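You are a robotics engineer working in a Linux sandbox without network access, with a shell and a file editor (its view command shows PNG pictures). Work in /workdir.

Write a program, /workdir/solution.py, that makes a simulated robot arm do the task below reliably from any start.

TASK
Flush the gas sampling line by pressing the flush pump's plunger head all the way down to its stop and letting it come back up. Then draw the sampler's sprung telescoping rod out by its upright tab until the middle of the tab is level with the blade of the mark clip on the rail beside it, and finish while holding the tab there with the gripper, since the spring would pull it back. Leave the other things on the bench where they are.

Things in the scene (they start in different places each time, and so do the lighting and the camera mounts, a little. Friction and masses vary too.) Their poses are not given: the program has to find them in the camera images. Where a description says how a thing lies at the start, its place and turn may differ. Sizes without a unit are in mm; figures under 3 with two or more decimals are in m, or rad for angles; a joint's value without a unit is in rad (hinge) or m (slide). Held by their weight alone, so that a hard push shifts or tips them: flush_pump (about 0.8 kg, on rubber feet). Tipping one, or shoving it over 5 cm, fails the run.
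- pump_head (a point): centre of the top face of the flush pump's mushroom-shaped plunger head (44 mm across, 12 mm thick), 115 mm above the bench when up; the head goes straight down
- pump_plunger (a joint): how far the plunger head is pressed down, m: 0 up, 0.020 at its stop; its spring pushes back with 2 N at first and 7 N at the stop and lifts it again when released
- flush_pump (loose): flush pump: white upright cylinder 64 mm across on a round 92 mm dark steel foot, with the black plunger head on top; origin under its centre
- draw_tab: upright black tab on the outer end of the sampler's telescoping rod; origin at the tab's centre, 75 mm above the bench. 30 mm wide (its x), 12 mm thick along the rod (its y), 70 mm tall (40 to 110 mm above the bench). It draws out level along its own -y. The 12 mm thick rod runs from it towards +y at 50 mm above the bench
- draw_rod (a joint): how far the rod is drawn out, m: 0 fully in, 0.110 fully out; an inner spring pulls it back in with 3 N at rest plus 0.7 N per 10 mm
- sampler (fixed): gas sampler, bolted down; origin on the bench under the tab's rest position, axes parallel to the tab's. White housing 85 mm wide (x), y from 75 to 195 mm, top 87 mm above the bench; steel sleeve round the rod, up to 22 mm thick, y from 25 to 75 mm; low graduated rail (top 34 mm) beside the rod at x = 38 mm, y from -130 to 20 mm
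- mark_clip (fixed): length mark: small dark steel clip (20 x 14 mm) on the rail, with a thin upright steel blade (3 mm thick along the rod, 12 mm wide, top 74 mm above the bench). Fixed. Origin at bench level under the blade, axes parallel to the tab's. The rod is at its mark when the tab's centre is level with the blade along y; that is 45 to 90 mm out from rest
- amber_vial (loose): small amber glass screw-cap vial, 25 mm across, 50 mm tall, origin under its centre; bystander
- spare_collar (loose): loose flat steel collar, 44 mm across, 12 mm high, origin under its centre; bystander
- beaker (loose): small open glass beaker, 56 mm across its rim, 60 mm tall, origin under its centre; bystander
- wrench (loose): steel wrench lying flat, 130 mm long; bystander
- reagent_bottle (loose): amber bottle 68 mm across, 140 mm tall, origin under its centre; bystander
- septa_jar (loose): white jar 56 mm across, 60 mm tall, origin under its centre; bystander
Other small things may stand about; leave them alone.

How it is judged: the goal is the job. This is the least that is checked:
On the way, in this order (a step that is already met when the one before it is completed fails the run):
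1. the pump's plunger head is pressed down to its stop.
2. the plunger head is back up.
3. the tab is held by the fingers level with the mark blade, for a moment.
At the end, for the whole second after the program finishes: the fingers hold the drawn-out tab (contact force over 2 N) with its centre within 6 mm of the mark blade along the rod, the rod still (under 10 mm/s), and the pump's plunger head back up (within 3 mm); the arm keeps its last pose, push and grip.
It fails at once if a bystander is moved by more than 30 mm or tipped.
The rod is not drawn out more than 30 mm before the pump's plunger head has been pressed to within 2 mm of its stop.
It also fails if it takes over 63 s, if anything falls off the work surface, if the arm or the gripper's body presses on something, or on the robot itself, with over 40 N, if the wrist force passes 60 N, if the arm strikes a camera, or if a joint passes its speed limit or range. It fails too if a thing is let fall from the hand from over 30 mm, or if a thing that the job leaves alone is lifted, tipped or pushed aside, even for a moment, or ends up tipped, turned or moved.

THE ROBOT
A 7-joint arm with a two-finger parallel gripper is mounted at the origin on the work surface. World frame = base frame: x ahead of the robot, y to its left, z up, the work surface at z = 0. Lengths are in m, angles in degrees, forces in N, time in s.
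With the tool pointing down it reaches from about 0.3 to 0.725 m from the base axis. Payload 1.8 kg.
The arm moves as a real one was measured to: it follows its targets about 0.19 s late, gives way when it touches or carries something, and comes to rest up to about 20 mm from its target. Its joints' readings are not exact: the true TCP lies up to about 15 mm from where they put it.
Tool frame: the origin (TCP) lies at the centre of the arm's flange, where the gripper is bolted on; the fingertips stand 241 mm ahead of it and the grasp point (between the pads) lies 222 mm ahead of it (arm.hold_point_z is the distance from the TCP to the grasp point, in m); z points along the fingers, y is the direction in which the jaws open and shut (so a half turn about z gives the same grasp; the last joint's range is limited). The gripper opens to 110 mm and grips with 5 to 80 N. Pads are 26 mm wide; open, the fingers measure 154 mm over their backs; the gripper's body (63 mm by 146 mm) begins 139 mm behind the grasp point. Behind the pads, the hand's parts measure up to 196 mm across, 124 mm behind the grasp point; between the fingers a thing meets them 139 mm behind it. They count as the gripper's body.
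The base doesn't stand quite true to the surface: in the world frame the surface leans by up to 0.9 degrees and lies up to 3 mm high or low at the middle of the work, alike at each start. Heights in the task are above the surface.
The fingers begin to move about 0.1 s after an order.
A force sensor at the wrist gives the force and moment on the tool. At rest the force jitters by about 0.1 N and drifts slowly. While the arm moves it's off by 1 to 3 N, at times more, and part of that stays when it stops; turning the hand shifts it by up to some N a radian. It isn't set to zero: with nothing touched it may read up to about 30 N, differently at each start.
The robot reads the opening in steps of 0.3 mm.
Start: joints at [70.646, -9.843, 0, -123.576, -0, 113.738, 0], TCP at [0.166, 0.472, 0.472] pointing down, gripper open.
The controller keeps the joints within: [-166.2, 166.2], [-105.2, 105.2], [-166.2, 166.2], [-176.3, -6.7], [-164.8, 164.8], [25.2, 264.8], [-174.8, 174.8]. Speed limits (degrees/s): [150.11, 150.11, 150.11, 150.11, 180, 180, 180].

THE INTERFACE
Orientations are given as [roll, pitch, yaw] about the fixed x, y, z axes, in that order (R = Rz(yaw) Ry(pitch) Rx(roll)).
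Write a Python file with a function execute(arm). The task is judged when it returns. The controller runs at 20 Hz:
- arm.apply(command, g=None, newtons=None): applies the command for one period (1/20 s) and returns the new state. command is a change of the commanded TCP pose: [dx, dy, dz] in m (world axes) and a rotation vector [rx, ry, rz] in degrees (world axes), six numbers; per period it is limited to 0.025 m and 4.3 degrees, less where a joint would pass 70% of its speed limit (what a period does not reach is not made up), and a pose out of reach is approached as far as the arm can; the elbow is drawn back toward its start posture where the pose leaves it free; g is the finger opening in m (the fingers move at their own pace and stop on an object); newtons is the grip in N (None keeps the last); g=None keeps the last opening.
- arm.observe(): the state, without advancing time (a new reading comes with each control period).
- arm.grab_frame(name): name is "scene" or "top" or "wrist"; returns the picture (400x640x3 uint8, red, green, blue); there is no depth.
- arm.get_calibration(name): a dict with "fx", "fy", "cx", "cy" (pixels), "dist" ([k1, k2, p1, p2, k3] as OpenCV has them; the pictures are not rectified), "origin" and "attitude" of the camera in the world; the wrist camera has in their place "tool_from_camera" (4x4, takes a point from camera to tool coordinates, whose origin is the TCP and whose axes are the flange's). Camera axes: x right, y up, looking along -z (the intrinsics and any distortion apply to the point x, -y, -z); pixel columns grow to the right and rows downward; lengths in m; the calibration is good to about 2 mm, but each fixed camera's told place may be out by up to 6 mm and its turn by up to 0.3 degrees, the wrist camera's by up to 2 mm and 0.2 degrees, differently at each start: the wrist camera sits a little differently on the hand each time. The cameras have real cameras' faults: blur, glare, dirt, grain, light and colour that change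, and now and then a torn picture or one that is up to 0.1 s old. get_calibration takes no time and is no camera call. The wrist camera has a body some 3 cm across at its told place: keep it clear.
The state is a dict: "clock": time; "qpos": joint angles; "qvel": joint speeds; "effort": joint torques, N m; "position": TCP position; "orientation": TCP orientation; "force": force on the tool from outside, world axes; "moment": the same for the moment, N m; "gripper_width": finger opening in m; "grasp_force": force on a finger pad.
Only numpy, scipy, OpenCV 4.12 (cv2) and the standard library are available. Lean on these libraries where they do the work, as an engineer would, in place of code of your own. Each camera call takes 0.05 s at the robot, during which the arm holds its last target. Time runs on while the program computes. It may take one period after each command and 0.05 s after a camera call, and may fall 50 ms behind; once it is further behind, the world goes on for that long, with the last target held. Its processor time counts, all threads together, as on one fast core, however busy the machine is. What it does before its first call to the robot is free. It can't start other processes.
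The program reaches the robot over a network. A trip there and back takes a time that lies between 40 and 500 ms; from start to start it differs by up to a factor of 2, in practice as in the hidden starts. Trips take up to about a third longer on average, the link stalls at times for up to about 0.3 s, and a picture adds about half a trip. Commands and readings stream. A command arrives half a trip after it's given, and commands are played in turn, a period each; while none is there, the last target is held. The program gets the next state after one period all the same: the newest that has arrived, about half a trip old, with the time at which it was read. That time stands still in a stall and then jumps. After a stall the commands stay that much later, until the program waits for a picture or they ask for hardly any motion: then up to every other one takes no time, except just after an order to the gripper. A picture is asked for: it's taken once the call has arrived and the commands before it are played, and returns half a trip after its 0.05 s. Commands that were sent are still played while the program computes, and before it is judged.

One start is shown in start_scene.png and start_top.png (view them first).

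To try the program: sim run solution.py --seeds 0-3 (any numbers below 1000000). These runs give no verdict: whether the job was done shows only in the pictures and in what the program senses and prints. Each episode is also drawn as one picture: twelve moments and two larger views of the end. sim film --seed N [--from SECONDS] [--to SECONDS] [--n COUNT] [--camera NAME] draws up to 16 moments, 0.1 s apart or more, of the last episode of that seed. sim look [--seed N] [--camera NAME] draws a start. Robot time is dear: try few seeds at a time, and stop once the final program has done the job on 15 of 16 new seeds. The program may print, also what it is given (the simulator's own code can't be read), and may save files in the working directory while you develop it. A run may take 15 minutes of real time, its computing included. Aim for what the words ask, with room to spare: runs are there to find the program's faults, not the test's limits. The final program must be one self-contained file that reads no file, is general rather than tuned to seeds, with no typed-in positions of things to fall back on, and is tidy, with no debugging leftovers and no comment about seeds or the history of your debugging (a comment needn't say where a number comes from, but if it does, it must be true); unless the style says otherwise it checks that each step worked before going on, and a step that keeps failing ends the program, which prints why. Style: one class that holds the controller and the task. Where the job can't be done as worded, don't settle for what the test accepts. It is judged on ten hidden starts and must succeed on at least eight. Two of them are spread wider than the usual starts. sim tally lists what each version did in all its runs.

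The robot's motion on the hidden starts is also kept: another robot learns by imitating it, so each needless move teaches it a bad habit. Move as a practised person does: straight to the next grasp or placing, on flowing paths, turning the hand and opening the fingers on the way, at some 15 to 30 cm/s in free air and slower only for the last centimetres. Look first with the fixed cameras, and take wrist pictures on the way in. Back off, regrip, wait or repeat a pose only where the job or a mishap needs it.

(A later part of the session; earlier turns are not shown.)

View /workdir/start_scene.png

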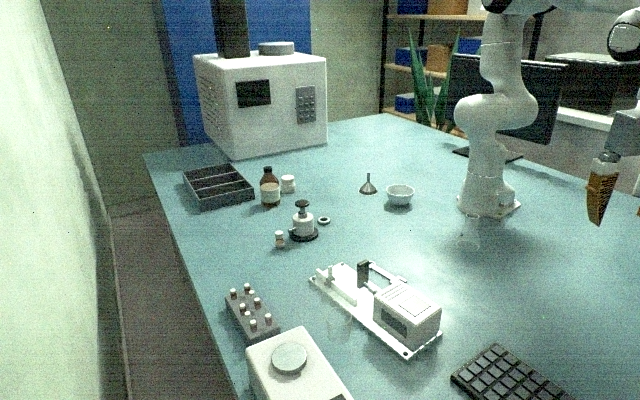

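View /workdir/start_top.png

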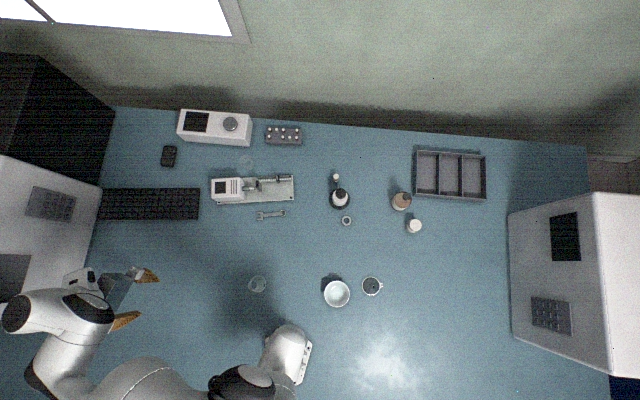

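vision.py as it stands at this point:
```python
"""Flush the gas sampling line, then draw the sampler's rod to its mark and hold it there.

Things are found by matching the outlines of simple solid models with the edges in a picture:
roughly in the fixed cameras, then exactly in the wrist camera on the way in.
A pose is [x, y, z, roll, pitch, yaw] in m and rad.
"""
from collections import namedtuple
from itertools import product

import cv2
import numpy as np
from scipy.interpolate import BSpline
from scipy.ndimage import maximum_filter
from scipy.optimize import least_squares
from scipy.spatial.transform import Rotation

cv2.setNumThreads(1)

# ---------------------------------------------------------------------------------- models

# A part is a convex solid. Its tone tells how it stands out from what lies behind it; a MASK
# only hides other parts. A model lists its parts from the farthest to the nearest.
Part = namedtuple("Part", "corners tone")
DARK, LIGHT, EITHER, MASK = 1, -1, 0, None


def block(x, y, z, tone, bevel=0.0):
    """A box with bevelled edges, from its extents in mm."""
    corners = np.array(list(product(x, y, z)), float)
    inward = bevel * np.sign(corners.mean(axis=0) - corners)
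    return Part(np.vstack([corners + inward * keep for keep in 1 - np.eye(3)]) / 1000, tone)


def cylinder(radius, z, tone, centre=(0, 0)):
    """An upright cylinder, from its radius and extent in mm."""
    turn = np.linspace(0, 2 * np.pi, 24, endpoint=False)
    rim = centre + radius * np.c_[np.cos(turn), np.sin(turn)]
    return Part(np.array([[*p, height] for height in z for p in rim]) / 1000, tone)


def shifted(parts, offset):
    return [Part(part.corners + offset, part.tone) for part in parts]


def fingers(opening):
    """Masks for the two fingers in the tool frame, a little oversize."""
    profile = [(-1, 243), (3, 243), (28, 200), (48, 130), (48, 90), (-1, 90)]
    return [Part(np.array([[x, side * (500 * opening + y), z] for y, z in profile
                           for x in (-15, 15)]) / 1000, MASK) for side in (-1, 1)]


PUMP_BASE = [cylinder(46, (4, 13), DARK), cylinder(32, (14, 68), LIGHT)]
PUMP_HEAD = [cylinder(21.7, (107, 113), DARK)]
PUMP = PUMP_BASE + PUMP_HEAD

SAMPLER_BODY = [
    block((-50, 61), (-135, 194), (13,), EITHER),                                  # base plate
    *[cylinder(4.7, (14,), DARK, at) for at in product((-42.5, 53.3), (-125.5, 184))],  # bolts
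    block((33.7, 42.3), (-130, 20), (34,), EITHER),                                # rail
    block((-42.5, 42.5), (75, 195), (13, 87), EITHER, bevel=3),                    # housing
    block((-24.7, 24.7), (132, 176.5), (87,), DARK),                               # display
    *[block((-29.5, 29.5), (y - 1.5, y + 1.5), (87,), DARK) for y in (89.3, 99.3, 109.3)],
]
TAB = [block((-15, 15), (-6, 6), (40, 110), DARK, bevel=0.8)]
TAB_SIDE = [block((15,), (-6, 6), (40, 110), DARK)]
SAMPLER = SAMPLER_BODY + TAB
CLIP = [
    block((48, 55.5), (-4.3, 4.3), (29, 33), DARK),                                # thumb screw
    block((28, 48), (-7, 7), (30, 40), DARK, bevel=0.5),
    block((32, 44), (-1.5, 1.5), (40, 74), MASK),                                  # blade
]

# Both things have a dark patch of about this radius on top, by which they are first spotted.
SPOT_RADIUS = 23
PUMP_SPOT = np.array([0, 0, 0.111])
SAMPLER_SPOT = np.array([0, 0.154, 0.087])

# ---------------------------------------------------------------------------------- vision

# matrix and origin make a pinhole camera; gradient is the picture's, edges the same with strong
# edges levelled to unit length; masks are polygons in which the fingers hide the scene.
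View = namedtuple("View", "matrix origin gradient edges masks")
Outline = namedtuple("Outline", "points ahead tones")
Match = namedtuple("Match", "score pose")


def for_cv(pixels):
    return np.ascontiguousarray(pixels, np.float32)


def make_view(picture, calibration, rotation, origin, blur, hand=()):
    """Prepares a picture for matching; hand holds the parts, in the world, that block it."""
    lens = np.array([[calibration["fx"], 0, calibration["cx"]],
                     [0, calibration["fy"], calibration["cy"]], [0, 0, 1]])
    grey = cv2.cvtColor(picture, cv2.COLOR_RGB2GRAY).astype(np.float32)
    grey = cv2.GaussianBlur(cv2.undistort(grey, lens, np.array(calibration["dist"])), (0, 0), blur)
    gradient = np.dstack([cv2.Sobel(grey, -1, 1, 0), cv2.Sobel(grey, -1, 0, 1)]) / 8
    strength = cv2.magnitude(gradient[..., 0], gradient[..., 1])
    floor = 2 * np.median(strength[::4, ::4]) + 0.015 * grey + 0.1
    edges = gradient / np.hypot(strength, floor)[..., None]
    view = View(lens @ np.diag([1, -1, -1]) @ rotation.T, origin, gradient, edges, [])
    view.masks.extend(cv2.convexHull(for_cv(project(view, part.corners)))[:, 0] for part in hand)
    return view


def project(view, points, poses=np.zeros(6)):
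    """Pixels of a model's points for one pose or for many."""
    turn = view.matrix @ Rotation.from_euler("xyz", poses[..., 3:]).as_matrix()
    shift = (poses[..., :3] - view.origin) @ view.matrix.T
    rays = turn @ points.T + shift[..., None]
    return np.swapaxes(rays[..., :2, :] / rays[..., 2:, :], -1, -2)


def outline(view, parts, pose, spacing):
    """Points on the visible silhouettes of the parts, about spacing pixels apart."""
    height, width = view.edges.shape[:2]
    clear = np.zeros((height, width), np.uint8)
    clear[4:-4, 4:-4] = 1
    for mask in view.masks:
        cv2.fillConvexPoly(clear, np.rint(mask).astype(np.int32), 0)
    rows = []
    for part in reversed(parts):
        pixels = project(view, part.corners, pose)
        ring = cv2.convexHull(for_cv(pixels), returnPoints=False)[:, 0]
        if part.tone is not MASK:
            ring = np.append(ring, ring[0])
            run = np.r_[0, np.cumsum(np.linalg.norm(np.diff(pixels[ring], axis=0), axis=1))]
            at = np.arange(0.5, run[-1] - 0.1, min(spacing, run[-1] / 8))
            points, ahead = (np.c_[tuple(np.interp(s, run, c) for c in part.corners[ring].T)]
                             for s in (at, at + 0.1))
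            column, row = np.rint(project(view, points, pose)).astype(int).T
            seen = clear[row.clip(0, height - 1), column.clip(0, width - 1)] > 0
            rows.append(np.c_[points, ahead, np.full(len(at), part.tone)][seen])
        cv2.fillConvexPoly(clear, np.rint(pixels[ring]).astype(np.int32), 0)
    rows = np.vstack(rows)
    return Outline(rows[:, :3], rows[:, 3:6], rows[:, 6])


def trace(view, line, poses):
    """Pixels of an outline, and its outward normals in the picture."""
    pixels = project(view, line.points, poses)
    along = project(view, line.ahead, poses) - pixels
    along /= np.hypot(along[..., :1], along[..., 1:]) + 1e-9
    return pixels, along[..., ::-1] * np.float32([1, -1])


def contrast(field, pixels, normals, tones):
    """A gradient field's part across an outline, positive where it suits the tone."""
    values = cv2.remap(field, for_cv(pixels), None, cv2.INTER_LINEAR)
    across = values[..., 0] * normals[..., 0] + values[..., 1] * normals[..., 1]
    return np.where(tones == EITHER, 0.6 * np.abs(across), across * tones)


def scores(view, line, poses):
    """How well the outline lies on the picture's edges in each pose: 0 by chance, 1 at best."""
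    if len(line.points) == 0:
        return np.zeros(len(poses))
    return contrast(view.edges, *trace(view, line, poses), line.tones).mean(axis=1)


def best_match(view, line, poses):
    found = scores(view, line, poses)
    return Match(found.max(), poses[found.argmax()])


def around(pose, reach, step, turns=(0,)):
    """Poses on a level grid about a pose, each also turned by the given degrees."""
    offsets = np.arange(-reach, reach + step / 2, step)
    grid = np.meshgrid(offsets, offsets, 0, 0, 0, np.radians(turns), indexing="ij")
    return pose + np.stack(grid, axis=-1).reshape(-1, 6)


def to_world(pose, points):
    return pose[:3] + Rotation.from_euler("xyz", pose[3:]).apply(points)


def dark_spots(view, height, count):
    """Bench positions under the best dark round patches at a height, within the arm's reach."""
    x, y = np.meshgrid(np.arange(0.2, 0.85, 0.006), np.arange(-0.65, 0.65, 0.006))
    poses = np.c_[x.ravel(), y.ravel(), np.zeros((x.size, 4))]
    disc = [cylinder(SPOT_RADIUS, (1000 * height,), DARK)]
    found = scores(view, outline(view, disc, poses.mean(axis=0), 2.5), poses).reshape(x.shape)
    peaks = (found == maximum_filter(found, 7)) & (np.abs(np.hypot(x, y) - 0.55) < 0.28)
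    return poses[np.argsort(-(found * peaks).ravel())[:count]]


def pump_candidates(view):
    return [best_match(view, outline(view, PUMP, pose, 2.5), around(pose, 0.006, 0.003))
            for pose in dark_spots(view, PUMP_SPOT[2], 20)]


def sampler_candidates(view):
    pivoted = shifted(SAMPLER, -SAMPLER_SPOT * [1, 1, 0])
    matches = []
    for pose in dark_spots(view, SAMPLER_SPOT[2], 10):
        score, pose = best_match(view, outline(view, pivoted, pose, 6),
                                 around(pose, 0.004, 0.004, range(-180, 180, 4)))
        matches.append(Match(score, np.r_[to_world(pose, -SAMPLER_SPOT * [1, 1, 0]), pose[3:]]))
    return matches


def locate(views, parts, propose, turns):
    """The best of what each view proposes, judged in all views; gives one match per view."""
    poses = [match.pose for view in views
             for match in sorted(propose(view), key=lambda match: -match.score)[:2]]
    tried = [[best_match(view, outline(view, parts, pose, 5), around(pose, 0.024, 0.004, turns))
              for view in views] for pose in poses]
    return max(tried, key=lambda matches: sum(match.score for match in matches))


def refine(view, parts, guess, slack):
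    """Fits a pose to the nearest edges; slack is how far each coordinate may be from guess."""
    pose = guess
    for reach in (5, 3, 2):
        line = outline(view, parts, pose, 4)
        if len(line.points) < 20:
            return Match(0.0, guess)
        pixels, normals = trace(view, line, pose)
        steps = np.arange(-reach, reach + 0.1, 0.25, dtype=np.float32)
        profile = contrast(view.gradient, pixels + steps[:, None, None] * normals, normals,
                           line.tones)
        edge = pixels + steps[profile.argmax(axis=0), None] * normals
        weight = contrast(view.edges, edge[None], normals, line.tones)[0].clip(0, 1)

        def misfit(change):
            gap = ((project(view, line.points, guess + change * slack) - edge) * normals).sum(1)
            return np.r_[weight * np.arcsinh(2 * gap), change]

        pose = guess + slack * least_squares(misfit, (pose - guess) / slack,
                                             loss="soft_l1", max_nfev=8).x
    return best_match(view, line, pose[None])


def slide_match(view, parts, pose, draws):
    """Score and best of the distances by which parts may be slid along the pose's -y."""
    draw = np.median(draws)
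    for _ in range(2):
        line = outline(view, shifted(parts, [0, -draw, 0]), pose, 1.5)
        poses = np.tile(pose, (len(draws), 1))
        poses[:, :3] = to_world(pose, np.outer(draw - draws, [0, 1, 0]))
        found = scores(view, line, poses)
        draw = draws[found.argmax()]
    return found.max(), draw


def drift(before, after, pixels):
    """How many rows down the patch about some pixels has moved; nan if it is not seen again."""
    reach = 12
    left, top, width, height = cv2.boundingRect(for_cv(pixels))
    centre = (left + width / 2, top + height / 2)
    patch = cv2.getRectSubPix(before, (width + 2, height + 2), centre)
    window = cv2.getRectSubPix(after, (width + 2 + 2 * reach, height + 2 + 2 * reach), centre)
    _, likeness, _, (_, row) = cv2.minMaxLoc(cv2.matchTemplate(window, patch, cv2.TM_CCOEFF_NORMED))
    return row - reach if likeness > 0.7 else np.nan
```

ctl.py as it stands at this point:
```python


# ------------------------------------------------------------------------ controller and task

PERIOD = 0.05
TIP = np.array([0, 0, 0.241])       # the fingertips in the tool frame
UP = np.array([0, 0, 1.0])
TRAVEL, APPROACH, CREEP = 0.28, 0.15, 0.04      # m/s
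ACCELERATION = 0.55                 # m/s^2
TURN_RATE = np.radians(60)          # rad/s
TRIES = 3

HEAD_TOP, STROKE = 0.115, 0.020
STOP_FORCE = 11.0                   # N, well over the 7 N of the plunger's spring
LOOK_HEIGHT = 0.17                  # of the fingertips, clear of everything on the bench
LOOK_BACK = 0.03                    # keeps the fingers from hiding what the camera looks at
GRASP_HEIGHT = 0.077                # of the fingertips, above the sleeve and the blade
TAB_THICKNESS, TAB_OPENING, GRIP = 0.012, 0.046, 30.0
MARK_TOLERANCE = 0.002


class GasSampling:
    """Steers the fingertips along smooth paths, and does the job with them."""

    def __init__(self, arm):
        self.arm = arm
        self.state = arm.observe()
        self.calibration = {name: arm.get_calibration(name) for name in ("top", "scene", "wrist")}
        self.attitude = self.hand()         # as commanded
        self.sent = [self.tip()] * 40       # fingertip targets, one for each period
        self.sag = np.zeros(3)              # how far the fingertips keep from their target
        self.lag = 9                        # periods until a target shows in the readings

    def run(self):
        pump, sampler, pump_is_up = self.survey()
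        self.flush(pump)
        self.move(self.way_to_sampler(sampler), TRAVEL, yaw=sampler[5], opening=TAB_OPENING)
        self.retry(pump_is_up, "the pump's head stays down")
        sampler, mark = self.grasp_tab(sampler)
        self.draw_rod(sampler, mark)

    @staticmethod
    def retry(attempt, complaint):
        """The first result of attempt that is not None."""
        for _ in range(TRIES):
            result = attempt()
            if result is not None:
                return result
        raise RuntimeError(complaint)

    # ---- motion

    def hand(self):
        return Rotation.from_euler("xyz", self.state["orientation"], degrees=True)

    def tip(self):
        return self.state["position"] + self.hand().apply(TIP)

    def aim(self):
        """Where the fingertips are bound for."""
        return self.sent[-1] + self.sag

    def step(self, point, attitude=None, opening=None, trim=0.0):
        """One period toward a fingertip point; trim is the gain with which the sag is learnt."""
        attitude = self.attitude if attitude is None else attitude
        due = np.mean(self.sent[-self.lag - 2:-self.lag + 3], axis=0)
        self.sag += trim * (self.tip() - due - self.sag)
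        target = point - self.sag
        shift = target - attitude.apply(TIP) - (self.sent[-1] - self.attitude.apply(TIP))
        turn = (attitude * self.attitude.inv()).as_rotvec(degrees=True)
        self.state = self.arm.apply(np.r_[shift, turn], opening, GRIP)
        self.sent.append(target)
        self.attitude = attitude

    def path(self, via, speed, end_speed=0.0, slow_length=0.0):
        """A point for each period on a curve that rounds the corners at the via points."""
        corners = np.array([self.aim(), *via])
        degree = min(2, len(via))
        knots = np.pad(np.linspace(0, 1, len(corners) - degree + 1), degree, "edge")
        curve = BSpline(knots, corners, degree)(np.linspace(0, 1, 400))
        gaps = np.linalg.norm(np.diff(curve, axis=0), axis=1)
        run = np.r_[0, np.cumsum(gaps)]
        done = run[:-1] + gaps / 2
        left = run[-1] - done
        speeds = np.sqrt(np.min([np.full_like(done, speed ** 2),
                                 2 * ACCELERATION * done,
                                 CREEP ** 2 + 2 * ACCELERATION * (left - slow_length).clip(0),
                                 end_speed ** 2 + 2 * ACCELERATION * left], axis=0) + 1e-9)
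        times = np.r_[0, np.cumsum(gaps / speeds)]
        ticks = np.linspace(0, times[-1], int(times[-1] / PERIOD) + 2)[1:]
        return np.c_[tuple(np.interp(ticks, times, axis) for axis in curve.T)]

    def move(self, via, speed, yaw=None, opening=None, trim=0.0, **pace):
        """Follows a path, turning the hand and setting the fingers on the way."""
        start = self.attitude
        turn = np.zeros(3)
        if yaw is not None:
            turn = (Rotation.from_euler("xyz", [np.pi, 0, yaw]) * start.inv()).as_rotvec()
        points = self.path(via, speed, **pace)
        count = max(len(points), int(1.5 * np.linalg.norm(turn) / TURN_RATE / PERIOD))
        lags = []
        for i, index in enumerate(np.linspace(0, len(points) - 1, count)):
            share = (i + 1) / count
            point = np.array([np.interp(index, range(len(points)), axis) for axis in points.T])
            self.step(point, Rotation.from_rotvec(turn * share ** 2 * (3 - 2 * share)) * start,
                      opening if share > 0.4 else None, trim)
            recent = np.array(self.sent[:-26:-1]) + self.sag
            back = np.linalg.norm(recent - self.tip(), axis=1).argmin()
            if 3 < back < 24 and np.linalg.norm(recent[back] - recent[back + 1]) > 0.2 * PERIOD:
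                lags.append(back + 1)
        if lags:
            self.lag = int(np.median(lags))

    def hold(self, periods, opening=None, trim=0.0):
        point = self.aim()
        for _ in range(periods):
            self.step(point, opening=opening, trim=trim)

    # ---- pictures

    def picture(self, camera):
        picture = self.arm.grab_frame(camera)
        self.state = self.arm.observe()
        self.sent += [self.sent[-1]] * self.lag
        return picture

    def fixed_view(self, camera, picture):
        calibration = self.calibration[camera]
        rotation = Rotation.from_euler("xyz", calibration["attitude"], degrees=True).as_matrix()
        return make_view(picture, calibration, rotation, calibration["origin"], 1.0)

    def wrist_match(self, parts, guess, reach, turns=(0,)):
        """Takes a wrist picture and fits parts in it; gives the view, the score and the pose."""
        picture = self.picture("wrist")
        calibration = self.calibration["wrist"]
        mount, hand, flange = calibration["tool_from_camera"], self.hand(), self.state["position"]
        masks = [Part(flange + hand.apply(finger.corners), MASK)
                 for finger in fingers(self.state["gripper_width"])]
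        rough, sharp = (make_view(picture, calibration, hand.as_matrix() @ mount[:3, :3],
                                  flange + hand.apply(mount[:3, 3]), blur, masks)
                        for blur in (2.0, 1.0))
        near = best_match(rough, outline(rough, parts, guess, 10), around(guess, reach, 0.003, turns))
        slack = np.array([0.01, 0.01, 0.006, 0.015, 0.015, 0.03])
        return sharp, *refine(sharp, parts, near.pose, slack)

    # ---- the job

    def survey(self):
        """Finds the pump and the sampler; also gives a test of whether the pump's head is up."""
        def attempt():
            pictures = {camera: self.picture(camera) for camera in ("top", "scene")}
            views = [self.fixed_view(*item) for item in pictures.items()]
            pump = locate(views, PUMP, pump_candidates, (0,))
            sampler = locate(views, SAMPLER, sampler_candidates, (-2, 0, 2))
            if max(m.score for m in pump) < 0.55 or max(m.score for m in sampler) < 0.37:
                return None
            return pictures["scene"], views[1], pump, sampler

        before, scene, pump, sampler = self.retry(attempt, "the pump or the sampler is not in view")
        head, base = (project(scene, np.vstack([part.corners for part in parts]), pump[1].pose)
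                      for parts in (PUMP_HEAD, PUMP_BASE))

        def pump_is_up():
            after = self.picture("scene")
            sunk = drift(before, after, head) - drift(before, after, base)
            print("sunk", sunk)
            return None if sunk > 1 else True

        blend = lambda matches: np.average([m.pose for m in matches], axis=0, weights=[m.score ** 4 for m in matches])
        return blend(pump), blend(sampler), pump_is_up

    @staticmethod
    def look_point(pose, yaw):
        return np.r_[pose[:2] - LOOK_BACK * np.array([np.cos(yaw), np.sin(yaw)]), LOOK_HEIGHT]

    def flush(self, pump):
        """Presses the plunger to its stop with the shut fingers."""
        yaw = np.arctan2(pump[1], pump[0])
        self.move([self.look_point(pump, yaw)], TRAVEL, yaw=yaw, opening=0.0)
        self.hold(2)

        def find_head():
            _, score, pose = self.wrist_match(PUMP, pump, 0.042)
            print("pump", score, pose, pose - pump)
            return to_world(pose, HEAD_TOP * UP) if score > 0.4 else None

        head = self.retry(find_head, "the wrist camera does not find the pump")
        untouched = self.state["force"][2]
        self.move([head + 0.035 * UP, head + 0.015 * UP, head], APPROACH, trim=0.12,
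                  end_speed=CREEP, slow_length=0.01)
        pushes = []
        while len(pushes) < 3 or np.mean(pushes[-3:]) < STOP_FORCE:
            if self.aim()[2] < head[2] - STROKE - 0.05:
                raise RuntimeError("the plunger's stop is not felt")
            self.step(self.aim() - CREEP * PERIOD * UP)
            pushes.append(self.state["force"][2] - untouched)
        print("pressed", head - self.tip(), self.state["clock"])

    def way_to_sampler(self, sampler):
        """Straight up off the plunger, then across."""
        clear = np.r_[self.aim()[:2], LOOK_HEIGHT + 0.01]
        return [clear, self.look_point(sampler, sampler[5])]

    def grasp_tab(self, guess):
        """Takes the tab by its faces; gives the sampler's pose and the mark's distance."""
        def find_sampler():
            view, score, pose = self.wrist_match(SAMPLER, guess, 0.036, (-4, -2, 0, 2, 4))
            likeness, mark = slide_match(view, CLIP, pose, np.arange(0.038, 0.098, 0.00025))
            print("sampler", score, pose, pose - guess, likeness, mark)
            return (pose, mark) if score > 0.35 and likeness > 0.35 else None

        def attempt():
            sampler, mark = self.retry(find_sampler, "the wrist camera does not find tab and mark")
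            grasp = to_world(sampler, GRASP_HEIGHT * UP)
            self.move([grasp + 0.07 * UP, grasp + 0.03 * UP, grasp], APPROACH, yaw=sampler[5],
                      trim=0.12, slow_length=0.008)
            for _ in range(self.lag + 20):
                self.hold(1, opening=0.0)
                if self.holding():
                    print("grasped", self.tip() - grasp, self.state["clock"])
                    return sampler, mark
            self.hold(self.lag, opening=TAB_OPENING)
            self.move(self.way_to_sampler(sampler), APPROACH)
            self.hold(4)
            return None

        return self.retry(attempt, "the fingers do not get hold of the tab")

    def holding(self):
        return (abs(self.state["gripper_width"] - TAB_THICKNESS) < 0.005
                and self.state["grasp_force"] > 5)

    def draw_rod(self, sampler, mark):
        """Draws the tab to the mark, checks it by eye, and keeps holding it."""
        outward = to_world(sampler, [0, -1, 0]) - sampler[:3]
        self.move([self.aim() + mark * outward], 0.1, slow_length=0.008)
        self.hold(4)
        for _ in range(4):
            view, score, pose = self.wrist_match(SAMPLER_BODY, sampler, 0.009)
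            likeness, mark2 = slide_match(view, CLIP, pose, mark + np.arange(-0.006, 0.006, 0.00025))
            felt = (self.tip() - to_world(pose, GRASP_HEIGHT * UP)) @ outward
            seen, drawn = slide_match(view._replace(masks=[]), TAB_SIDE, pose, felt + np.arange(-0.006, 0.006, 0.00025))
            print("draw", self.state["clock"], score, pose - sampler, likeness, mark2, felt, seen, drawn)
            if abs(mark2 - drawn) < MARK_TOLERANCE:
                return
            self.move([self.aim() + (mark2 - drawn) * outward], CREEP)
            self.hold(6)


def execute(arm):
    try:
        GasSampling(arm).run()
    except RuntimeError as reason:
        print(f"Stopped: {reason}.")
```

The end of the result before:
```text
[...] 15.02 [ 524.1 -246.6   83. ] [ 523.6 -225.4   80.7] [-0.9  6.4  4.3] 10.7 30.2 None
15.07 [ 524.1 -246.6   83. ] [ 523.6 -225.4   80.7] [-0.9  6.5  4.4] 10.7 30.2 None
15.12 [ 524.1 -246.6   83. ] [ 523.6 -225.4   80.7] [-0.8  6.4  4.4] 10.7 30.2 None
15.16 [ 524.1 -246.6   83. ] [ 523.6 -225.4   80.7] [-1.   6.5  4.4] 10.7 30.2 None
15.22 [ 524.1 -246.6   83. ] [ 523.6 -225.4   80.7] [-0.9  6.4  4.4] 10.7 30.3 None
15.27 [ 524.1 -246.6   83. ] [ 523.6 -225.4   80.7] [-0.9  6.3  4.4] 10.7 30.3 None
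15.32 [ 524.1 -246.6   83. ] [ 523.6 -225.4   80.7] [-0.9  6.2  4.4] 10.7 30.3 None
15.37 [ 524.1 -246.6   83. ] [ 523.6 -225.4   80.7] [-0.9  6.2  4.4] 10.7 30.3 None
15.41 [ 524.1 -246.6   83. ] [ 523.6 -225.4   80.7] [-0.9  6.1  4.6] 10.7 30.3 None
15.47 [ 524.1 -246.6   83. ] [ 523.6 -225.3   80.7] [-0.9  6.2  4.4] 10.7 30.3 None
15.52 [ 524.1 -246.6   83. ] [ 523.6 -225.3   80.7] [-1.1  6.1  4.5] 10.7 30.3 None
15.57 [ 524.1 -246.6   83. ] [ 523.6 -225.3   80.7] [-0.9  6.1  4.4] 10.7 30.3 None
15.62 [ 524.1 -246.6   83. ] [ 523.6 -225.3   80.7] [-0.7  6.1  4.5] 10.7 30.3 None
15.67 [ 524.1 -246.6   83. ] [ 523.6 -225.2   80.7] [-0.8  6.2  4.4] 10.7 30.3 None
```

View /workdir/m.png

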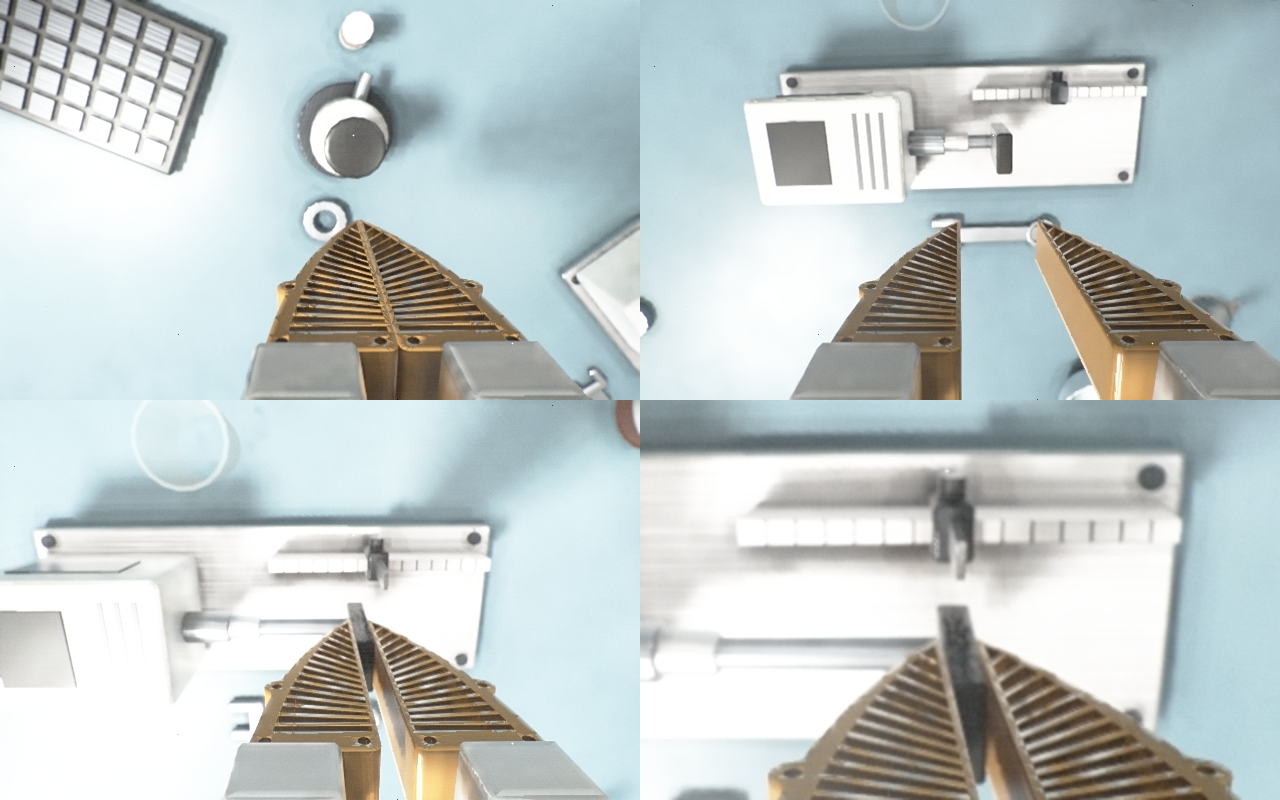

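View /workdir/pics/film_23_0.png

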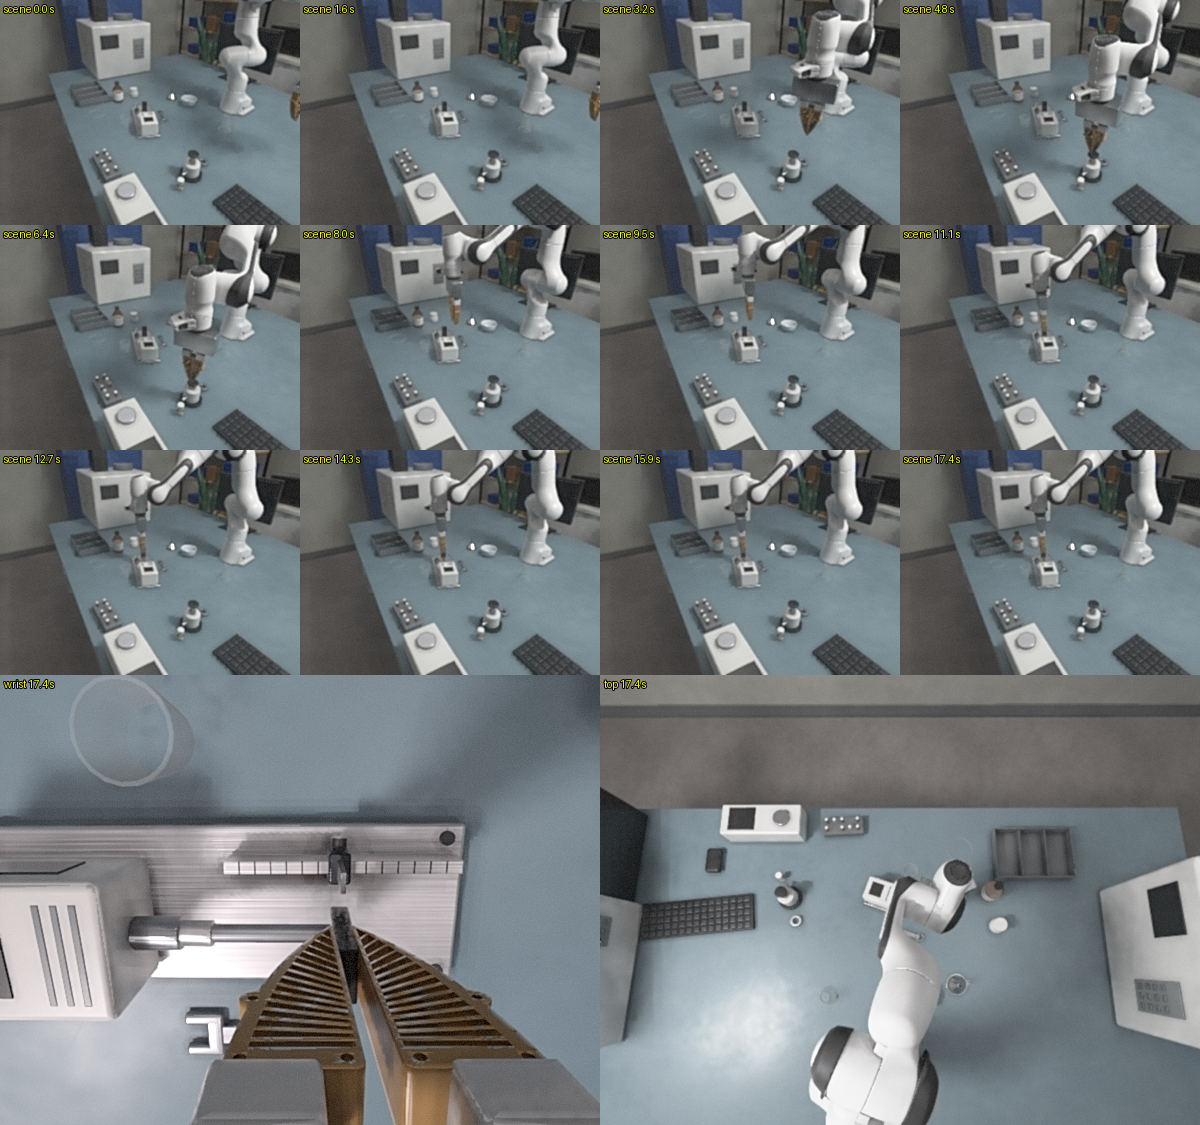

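```bash
cd /workdir; python3 - <<'E'
s=open('vision.py').read()
s=s.replace("TAB_SIDE = [block((15,), (-6, 6), (40, 110), DARK)]","TAB_FOOT = [block((14.5,), (-6, 6), (40, 72), DARK),      # the edge that shows below the fingers\n            block((14.5,), (-9, 9), (68, 80), MASK)]")
s=s.replace("def refine(",'''def blend(matches):
    """One pose from several matches, leaning to the better ones."""
    scores, poses = zip(*matches)
    return np.average(poses, axis=0, weights=np.power(scores, 4) + 1e-9)


def refine(''').replace("    scores, poses = zip(*matches)\n    return np.average(poses, axis=0, weights=np.power(scores, 4) + 1e-9)","    return np.average([match.pose for match in matches], axis=0,\n                      weights=[match.score ** 4 + 1e-9 for match in matches])")
s=s.replace('''def slide_match(view, parts, pose, draws):
    """Score and best of the distances by which parts may be slid along the pose's -y."""
    draw = np.median(draws)
''','''def slide_match(view, parts, pose, draw, reach):
    """The best score for parts slid along the pose's -y, within reach of draw, and how far."""
    draws = draw + np.arange(-reach, reach, 0.00025)
''')
open('vision.py','w').write(s)
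c=open('ctl.py').read()
c=c[:c.index("    # ---- the job")]+'''    # ---- the job

    def survey(self):
        """The rough poses of the pump and the sampler from the fixed cameras, or None."""
        pictures = {camera: self.picture(camera) for camera in ("top", "scene")}
        top, scene = (self.fixed_view(*item) for item in pictures.items())
        pump = locate((top, scene), PUMP, pump_candidates, (0,))
        sampler = locate((top, scene), SAMPLER, sampler_candidates, (-2, 0, 2))
        if max(match.score for match in pump) < 0.55 or max(match.score for match in sampler) < 0.37:
            return None
        self.pump_at_rest = (pictures["scene"],
                             *(project(scene, np.vstack([part.corners for part in parts]), pump[1].pose)
                               for parts in (PUMP_HEAD, PUMP_BASE)))
        return blend(pump), blend(sampler)

    def go_and_look(self, pose, yaw, opening):
        """Brings the wrist camera over a thing, first rising straight off whatever is touched."""
        heading = np.array([np.cos(yaw), np.sin(yaw)])
        via = [np.r_[pose[:2] - LOOK_BACK * heading, LOOK_HEIGHT]]
        if self.aim()[2] < LIFT_HEIGHT:
            via = [np.r_[self.aim()[:2], z] for z in (LIFT_HEIGHT, LOOK_HEIGHT)] + via
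        self.move(via, TRAVEL, yaw=yaw, opening=opening)
        self.hold(2)

    def find_head(self, guess):
        """The top of the pump's head as the wrist camera sees it, or None."""
        _, score, pose = self.wrist_match(PUMP, guess, 0.042)
        return to_world(pose, HEAD_TOP * UP) if score > 0.4 else None

    def press_pump(self, guess):
        """Presses the plunger with the shut fingers; gives how deep, or None if not to its stop."""
        self.go_and_look(guess, np.arctan2(guess[1], guess[0]), 0.0)
        head = self.retry("the wrist camera does not find the pump", self.find_head, guess)
        untouched = self.state["force"][2]
        self.move([head + 0.035 * UP, head + 0.015 * UP, head], APPROACH, trim=TRIM,
                  end_speed=CREEP, slow_length=0.005)
        pushes, depths = [], []
        while self.aim()[2] > head[2] - STROKE - 0.07:
            self.step(self.aim() - CREEP * PERIOD * UP)
            pushes.append(self.state["force"][2] - untouched)
            depths.append(head[2] - self.tip()[2])
            if len(pushes) > 2 and min(pushes[-2:]) > STOP_FORCE and np.ptp(depths[-2:]) < 0.0006:
                return depths[-1] if abs(depths[-1] - STROKE) < 0.011 else None
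            if pushes[-1] > 2.5 * STOP_FORCE:
                break
        return None

    def check_head(self):
        """None if the scene camera sees the pump's head lower than at the start, else a remark."""
        before, head, base = self.pump_at_rest
        after = self.picture("scene")
        sunk = drift(before, after, head) - drift(before, after, base)
        if np.isnan(sunk):
            return "is released, but cannot be made out"
        return "is back up" if sunk <= 1 else None

    def find_sampler(self, guess):
        """The sampler's pose and the mark's distance as the wrist camera sees them, or None."""
        view, score, pose = self.wrist_match(SAMPLER, guess, 0.036, (-4, -2, 0, 2, 4))
        clip_score, mark = slide_match(view, CLIP, pose, np.mean(MARK_RANGE),
                                       np.ptp(MARK_RANGE) / 2 + 0.007)
        return (pose, mark) if score > 0.35 and clip_score > 0.35 else None

    def grasp_tab(self, guess):
        """Takes the tab by its faces; gives the sampler's pose and the mark's distance, or None."""
        self.go_and_look(guess, guess[5], TAB_OPENING)
        sampler, mark = self.retry("the wrist camera does not find the tab and the mark",
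                                   self.find_sampler, guess)
        grasp = to_world(sampler, GRASP_HEIGHT * UP)
        self.move([grasp + 0.07 * UP, grasp + 0.03 * UP, grasp], APPROACH, yaw=sampler[5],
                  trim=TRIM, slow_length=0.008)
        self.hold(1, opening=0.0)
        # The pump is checked in the time that the fingers take to shut.
        print(f"The pump's head {self.retry('the plunger stays down', self.check_head)}.")
        for _ in range(self.lag + 15):
            if self.holding():
                return sampler, mark
            self.hold(1)
        self.hold(self.lag, opening=TAB_OPENING)
        return None

    def holding(self):
        return (abs(self.state["gripper_width"] - TAB_THICKNESS) < 0.005
                and self.state["grasp_force"] > GRIP / 2)

    def shortfall(self, sampler, mark):
        """How much farther the held tab has to go, as the wrist camera sees it, or None."""
        view, score, pose = self.wrist_match(SAMPLER_BODY, sampler, 0.009)
        clip_score, mark = slide_match(view, CLIP, pose, mark, 0.006)
        if score < 0.3 or clip_score < 0.35:
            return None
        gripped = (self.tip() - to_world(pose, GRASP_HEIGHT * UP)) @ draw_direction(pose)
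        tab_score, seen = slide_match(view._replace(masks=[]), TAB_FOOT, pose, gripped, 0.004)
        return mark - (seen if tab_score > 0.4 else gripped)

    def draw_rod(self, sampler, mark):
        """Draws the held tab to the mark and keeps it there; gives how far short of it it is."""
        outward = draw_direction(sampler)
        goal = self.tip() + mark * outward
        give = COMPLIANCE * (SPRING_PRELOAD + SPRING_RATE * mark)
        self.move([self.aim() + (mark + give) * outward], APPROACH, slow_length=0.008)
        for _ in range(TRIES + 1):
            self.settle(goal, outward)
            if not self.holding():
                raise RuntimeError("the tab has slipped from the fingers")
            short = self.retry("the wrist camera does not find the mark",
                               self.shortfall, sampler, mark)
            if abs(short) < MARK_TOLERANCE:
                return short
            goal = self.tip() + short * outward
        raise RuntimeError("the tab does not come level with the mark")


def execute(arm):
    try:
        GasSampling(arm).run()
    except RuntimeError as reason:
        print(f"Stopped: {reason}.")
'''
a=c.index("    def run(self)");b=c.index("    # ---- motion")
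c=c[:a]+'''    def run(self):
        pump, sampler = self.retry("the fixed cameras do not find the pump and the sampler",
                                   self.survey)
        depth = self.retry("the plunger's stop is not felt", self.press_pump, pump)
        print(f"The plunger is pressed to its stop, {1000 * depth:.0f} mm down.")
        sampler, mark = self.retry("the fingers do not get hold of the tab", self.grasp_tab, sampler)
        short = self.draw_rod(sampler, mark)
        print(f"The tab is held {1000 * short:+.1f} mm from the mark, which is {1000 * mark:.0f} mm out.")

    @staticmethod
    def retry(complaint, attempt, *arguments):
        """The first result of attempt that is not None; ends the job if there is none."""
        for _ in range(TRIES):
            result = attempt(*arguments)
            if result is not None:
                return result
        raise RuntimeError(complaint)

'''+c[b:]
c=c.replace("self.sag += trim * (self.tip() - due - self.sag)","self.sag += np.dot(trim, self.tip() - due - self.sag)")
c=c.replace('''    def hold(self, periods, opening=None, trim=0.0):
        point = self.aim()
        for _ in range(periods):
            self.step(point, opening=opening, trim=trim)
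''','''    def hold(self, periods, opening=None):
        for _ in range(periods):
            self.step(self.aim(), opening=opening)

    def settle(self, goal, direction):
        """Steers by the readings until the fingertips rest level with goal along a direction."""
        along = np.outer(direction, direction)
        self.sag += along @ (goal - self.aim())
        point, gaps = self.aim(), []
        for _ in range(50):
            self.step(point, trim=TRIM * along)
            gaps.append((goal - self.tip()) @ direction)
            if len(gaps) > 2 and abs(gaps[-1]) < 0.0012 and np.ptp(gaps[-3:]) < 0.0008:
                return
''')
c=c.replace("TRIES = 3\n","TRIM = 0.12                         # share of the sag that is learnt in a period\nCOMPLIANCE = 0.0028                 # m/N, about how far the arm gives to a level pull\nTRIES = 3\n")
c=c.replace("LOOK_BACK = 0.03 ","LIFT_HEIGHT = 0.13                  # up to which the fingertips rise straight\nLOOK_BACK = 0.02 ")
c=c.replace("MARK_TOLERANCE = 0.002","SPRING_PRELOAD, SPRING_RATE = 3.0, 70.0         # N and N/m, of the rod\nMARK_RANGE, MARK_TOLERANCE = (0.045, 0.090), 0.0025")
c=c.replace("0.28, 0.15, 0.04 ","0.28, 0.15, 0.05 ").replace("share > 0.4","share > 0.5")
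c=c.replace("        self.lag = 9  ","        self.pump_at_rest = None            # scene picture, with pixels of head and base\n        self.lag = 9  ")
open('ctl.py','w').write(c)
s=open('vision.py').read()
s=s.replace("def dark_spots",'''def draw_direction(pose):
    return to_world(pose, [0, -1, 0]) - pose[:3]


def dark_spots''')
open('vision.py','w').write(s)
d=open('devtail.py').read()
d+='''
def _tr(f,fmt):
    def g(*a,**k):
        r=f(*a,**k); print('   .',f.__name__,fmt(a,r)); return r
    return g
slide_match=_tr(slide_match,lambda a,r:'%.2f %.1f (from %.1f)'%(r[0],r[1]*1e3,a[3]*1e3))
GasSampling.wrist_match=_tr(GasSampling.wrist_match,lambda a,r:'t=%.1f lag %d score %.2f %s d=%s'%(a[0].state['clock'],a[0].lag,r[1],r[2][:3],(r[2]-a[2])))
locate=_tr(locate,lambda a,r:[round(float(m.score),2) for m in r])
drift=_tr(drift,lambda a,r:r)
'''
open('devtail.py','w').write(d)
E
cat vision.py ctl.py devtail.py > dev.py; sim run dev.py --seeds 8-10; sim run dev.py --seeds 13
```

```text
seed 8: ran (14.2 s, 0.71 s of it while the program computed)
  peaks (forces smoothed over 0.04 s; joint_speed as a share of its limit): {'wrist_N': 22.65, 'joint_speed': 0.16}
  printed:
       . locate [0.87, 0.28]
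       . locate [0.5, 0.37]
       . wrist_match t=3.8 lag 12 score 0.86 [ 0.5724  0.2734 -0.0012] d=[ 0.0183 -0.0008 -0.0012 -0.0054 -0.0372  0.0219]
    The plunger is pressed to its stop, 17 mm down.
       . wrist_match t=8.0 lag 9 score 0.68 [ 0.6039 -0.0245  0.0049] d=[ 0.011  -0.0108  0.0049 -0.0261 -0.021  -0.0115]
       . slide_match 0.65 79.8 (from 67.5)
       . drift 0
       . drift 0
    The pump's head is back up.
       . wrist_match t=11.4 lag 9 score 0.60 [ 0.6019 -0.021   0.0036] d=[-0.002   0.0035 -0.0013 -0.013   0.0067  0.0055]
       . slide_match 0.70 80.0 (from 79.8)
       . slide_match 0.94 81.7 (from 83.2)
    The tab is held -1.7 mm from the mark, which is 80 mm out.
    d/r41779.pkl
seed 9: ran (16.62 s, 0.68 s of it while the program computed)
  peaks (forces smoothed over 0.04 s; joint_speed as a share of its limit): {'wrist_N': 22.39, 'joint_speed': 0.24}
  printed:
       . locate [0.82, 0.73]
       . locate [0.44, 0.54]
       . wrist_match t=4.7 lag 9 score 0.84 [ 0.6611 -0.1291  0.0016] d=[ 0.0092 -0.0202  0.0016 -0.0212 -0.0318  0.0091]
    The plunger is pressed to its stop, 17 mm down.
       . wrist_match t=8.8 lag 8 score 0.61 [0.5422 0.1433 0.0028] d=[ 0.0096 -0.0068  0.0028 -0.0183 -0.023  -0.0091]
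       . slide_match 0.72 68.3 (from 67.5)
       . drift 0
       . drift 0
    The pump's head is back up.
       . wrist_match t=13.8 lag 8 score 0.60 [0.543  0.1387 0.0016] d=[ 0.0008 -0.0046 -0.0012 -0.0003 -0.0029 -0.0028]
       . slide_match 0.63 67.5 (from 68.3)
       . slide_match 0.30 67.8 (from 67.5)
    The tab is held -0.0 mm from the mark, which is 68 mm out.
    d/r32909.pkl
seed 10: ran (15.82 s, 0.69 s of it while the program computed)
  peaks (forces smoothed over 0.04 s; joint_speed as a share of its limit): {'wrist_N': 25.81, 'joint_speed': 0.2}
  printed:
       . locate [0.86, 0.86]
       . locate [0.51, 0.51]
       . wrist_match t=4.5 lag 9 score 0.82 [ 0.5104 -0.1271 -0.0016] d=[ 0.0114 -0.0191 -0.0016 -0.0194 -0.0321  0.005 ]
    The plunger is pressed to its stop, 15 mm down.
       . wrist_match t=8.6 lag 9 score 0.66 [0.4899 0.1391 0.0015] d=[ 0.0099 -0.0023  0.0015  0.0021 -0.0259 -0.0033]
       . slide_match 0.63 86.0 (from 67.5)
       . drift 0
       . drift 0
    The pump's head is back up.
       . wrist_match t=12.9 lag 9 score 0.59 [0.4874 0.1351 0.0012] d=[-0.0025 -0.004  -0.0003 -0.0108  0.0037  0.0051]
       . slide_match 0.64 85.8 (from 86.0)
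       . slide_match 0.94 85.7 (from 88.9)
    The tab is held +0.1 mm from the mark, which is 86 mm out.
    d/r22830.pkl
seed 8 drawn, picture: /workdir/pics/film_26_8.png
seed 9 drawn, picture: /workdir/pics/film_26_9.png
seed 10 drawn, picture: /workdir/pics/film_26_10.png
3 run
seed 13: ran (18.52 s, 0.75 s of it while the program computed)
  peaks (forces smoothed over 0.04 s; joint_speed as a share of its limit): {'wrist_N': 25.66, 'joint_speed': 0.37}
  printed:
       . locate [0.81, 0.9]
       . locate [0.43, 0.57]
       . wrist_match t=5.0 lag 10 score 0.86 [ 0.7166 -0.1301  0.0037] d=[ 0.0184 -0.0171  0.0037 -0.0183 -0.03   -0.013 ]
    The plunger is pressed to its stop, 19 mm down.
       . wrist_match t=10.2 lag 11 score 0.66 [0.4018 0.2071 0.0021] d=[ 0.0109 -0.0042  0.0021  0.0002 -0.0296  0.0057]
       . slide_match 0.80 77.3 (from 67.5)
       . drift 0
       . drift 0
    The pump's head is back up.
       . wrist_match t=15.6 lag 11 score 0.62 [0.4024 0.204  0.0016] d=[ 0.0006 -0.0032 -0.0005  0.0039 -0.004   0.001 ]
       . slide_match 0.85 76.5 (from 77.3)
       . slide_match 0.56 77.2 (from 75.0)
    The tab is held -0.7 mm from the mark, which is 77 mm out.
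    d/r54435.pkl
seed 13 drawn, picture: /workdir/pics/film_27_13.png
1 run
```

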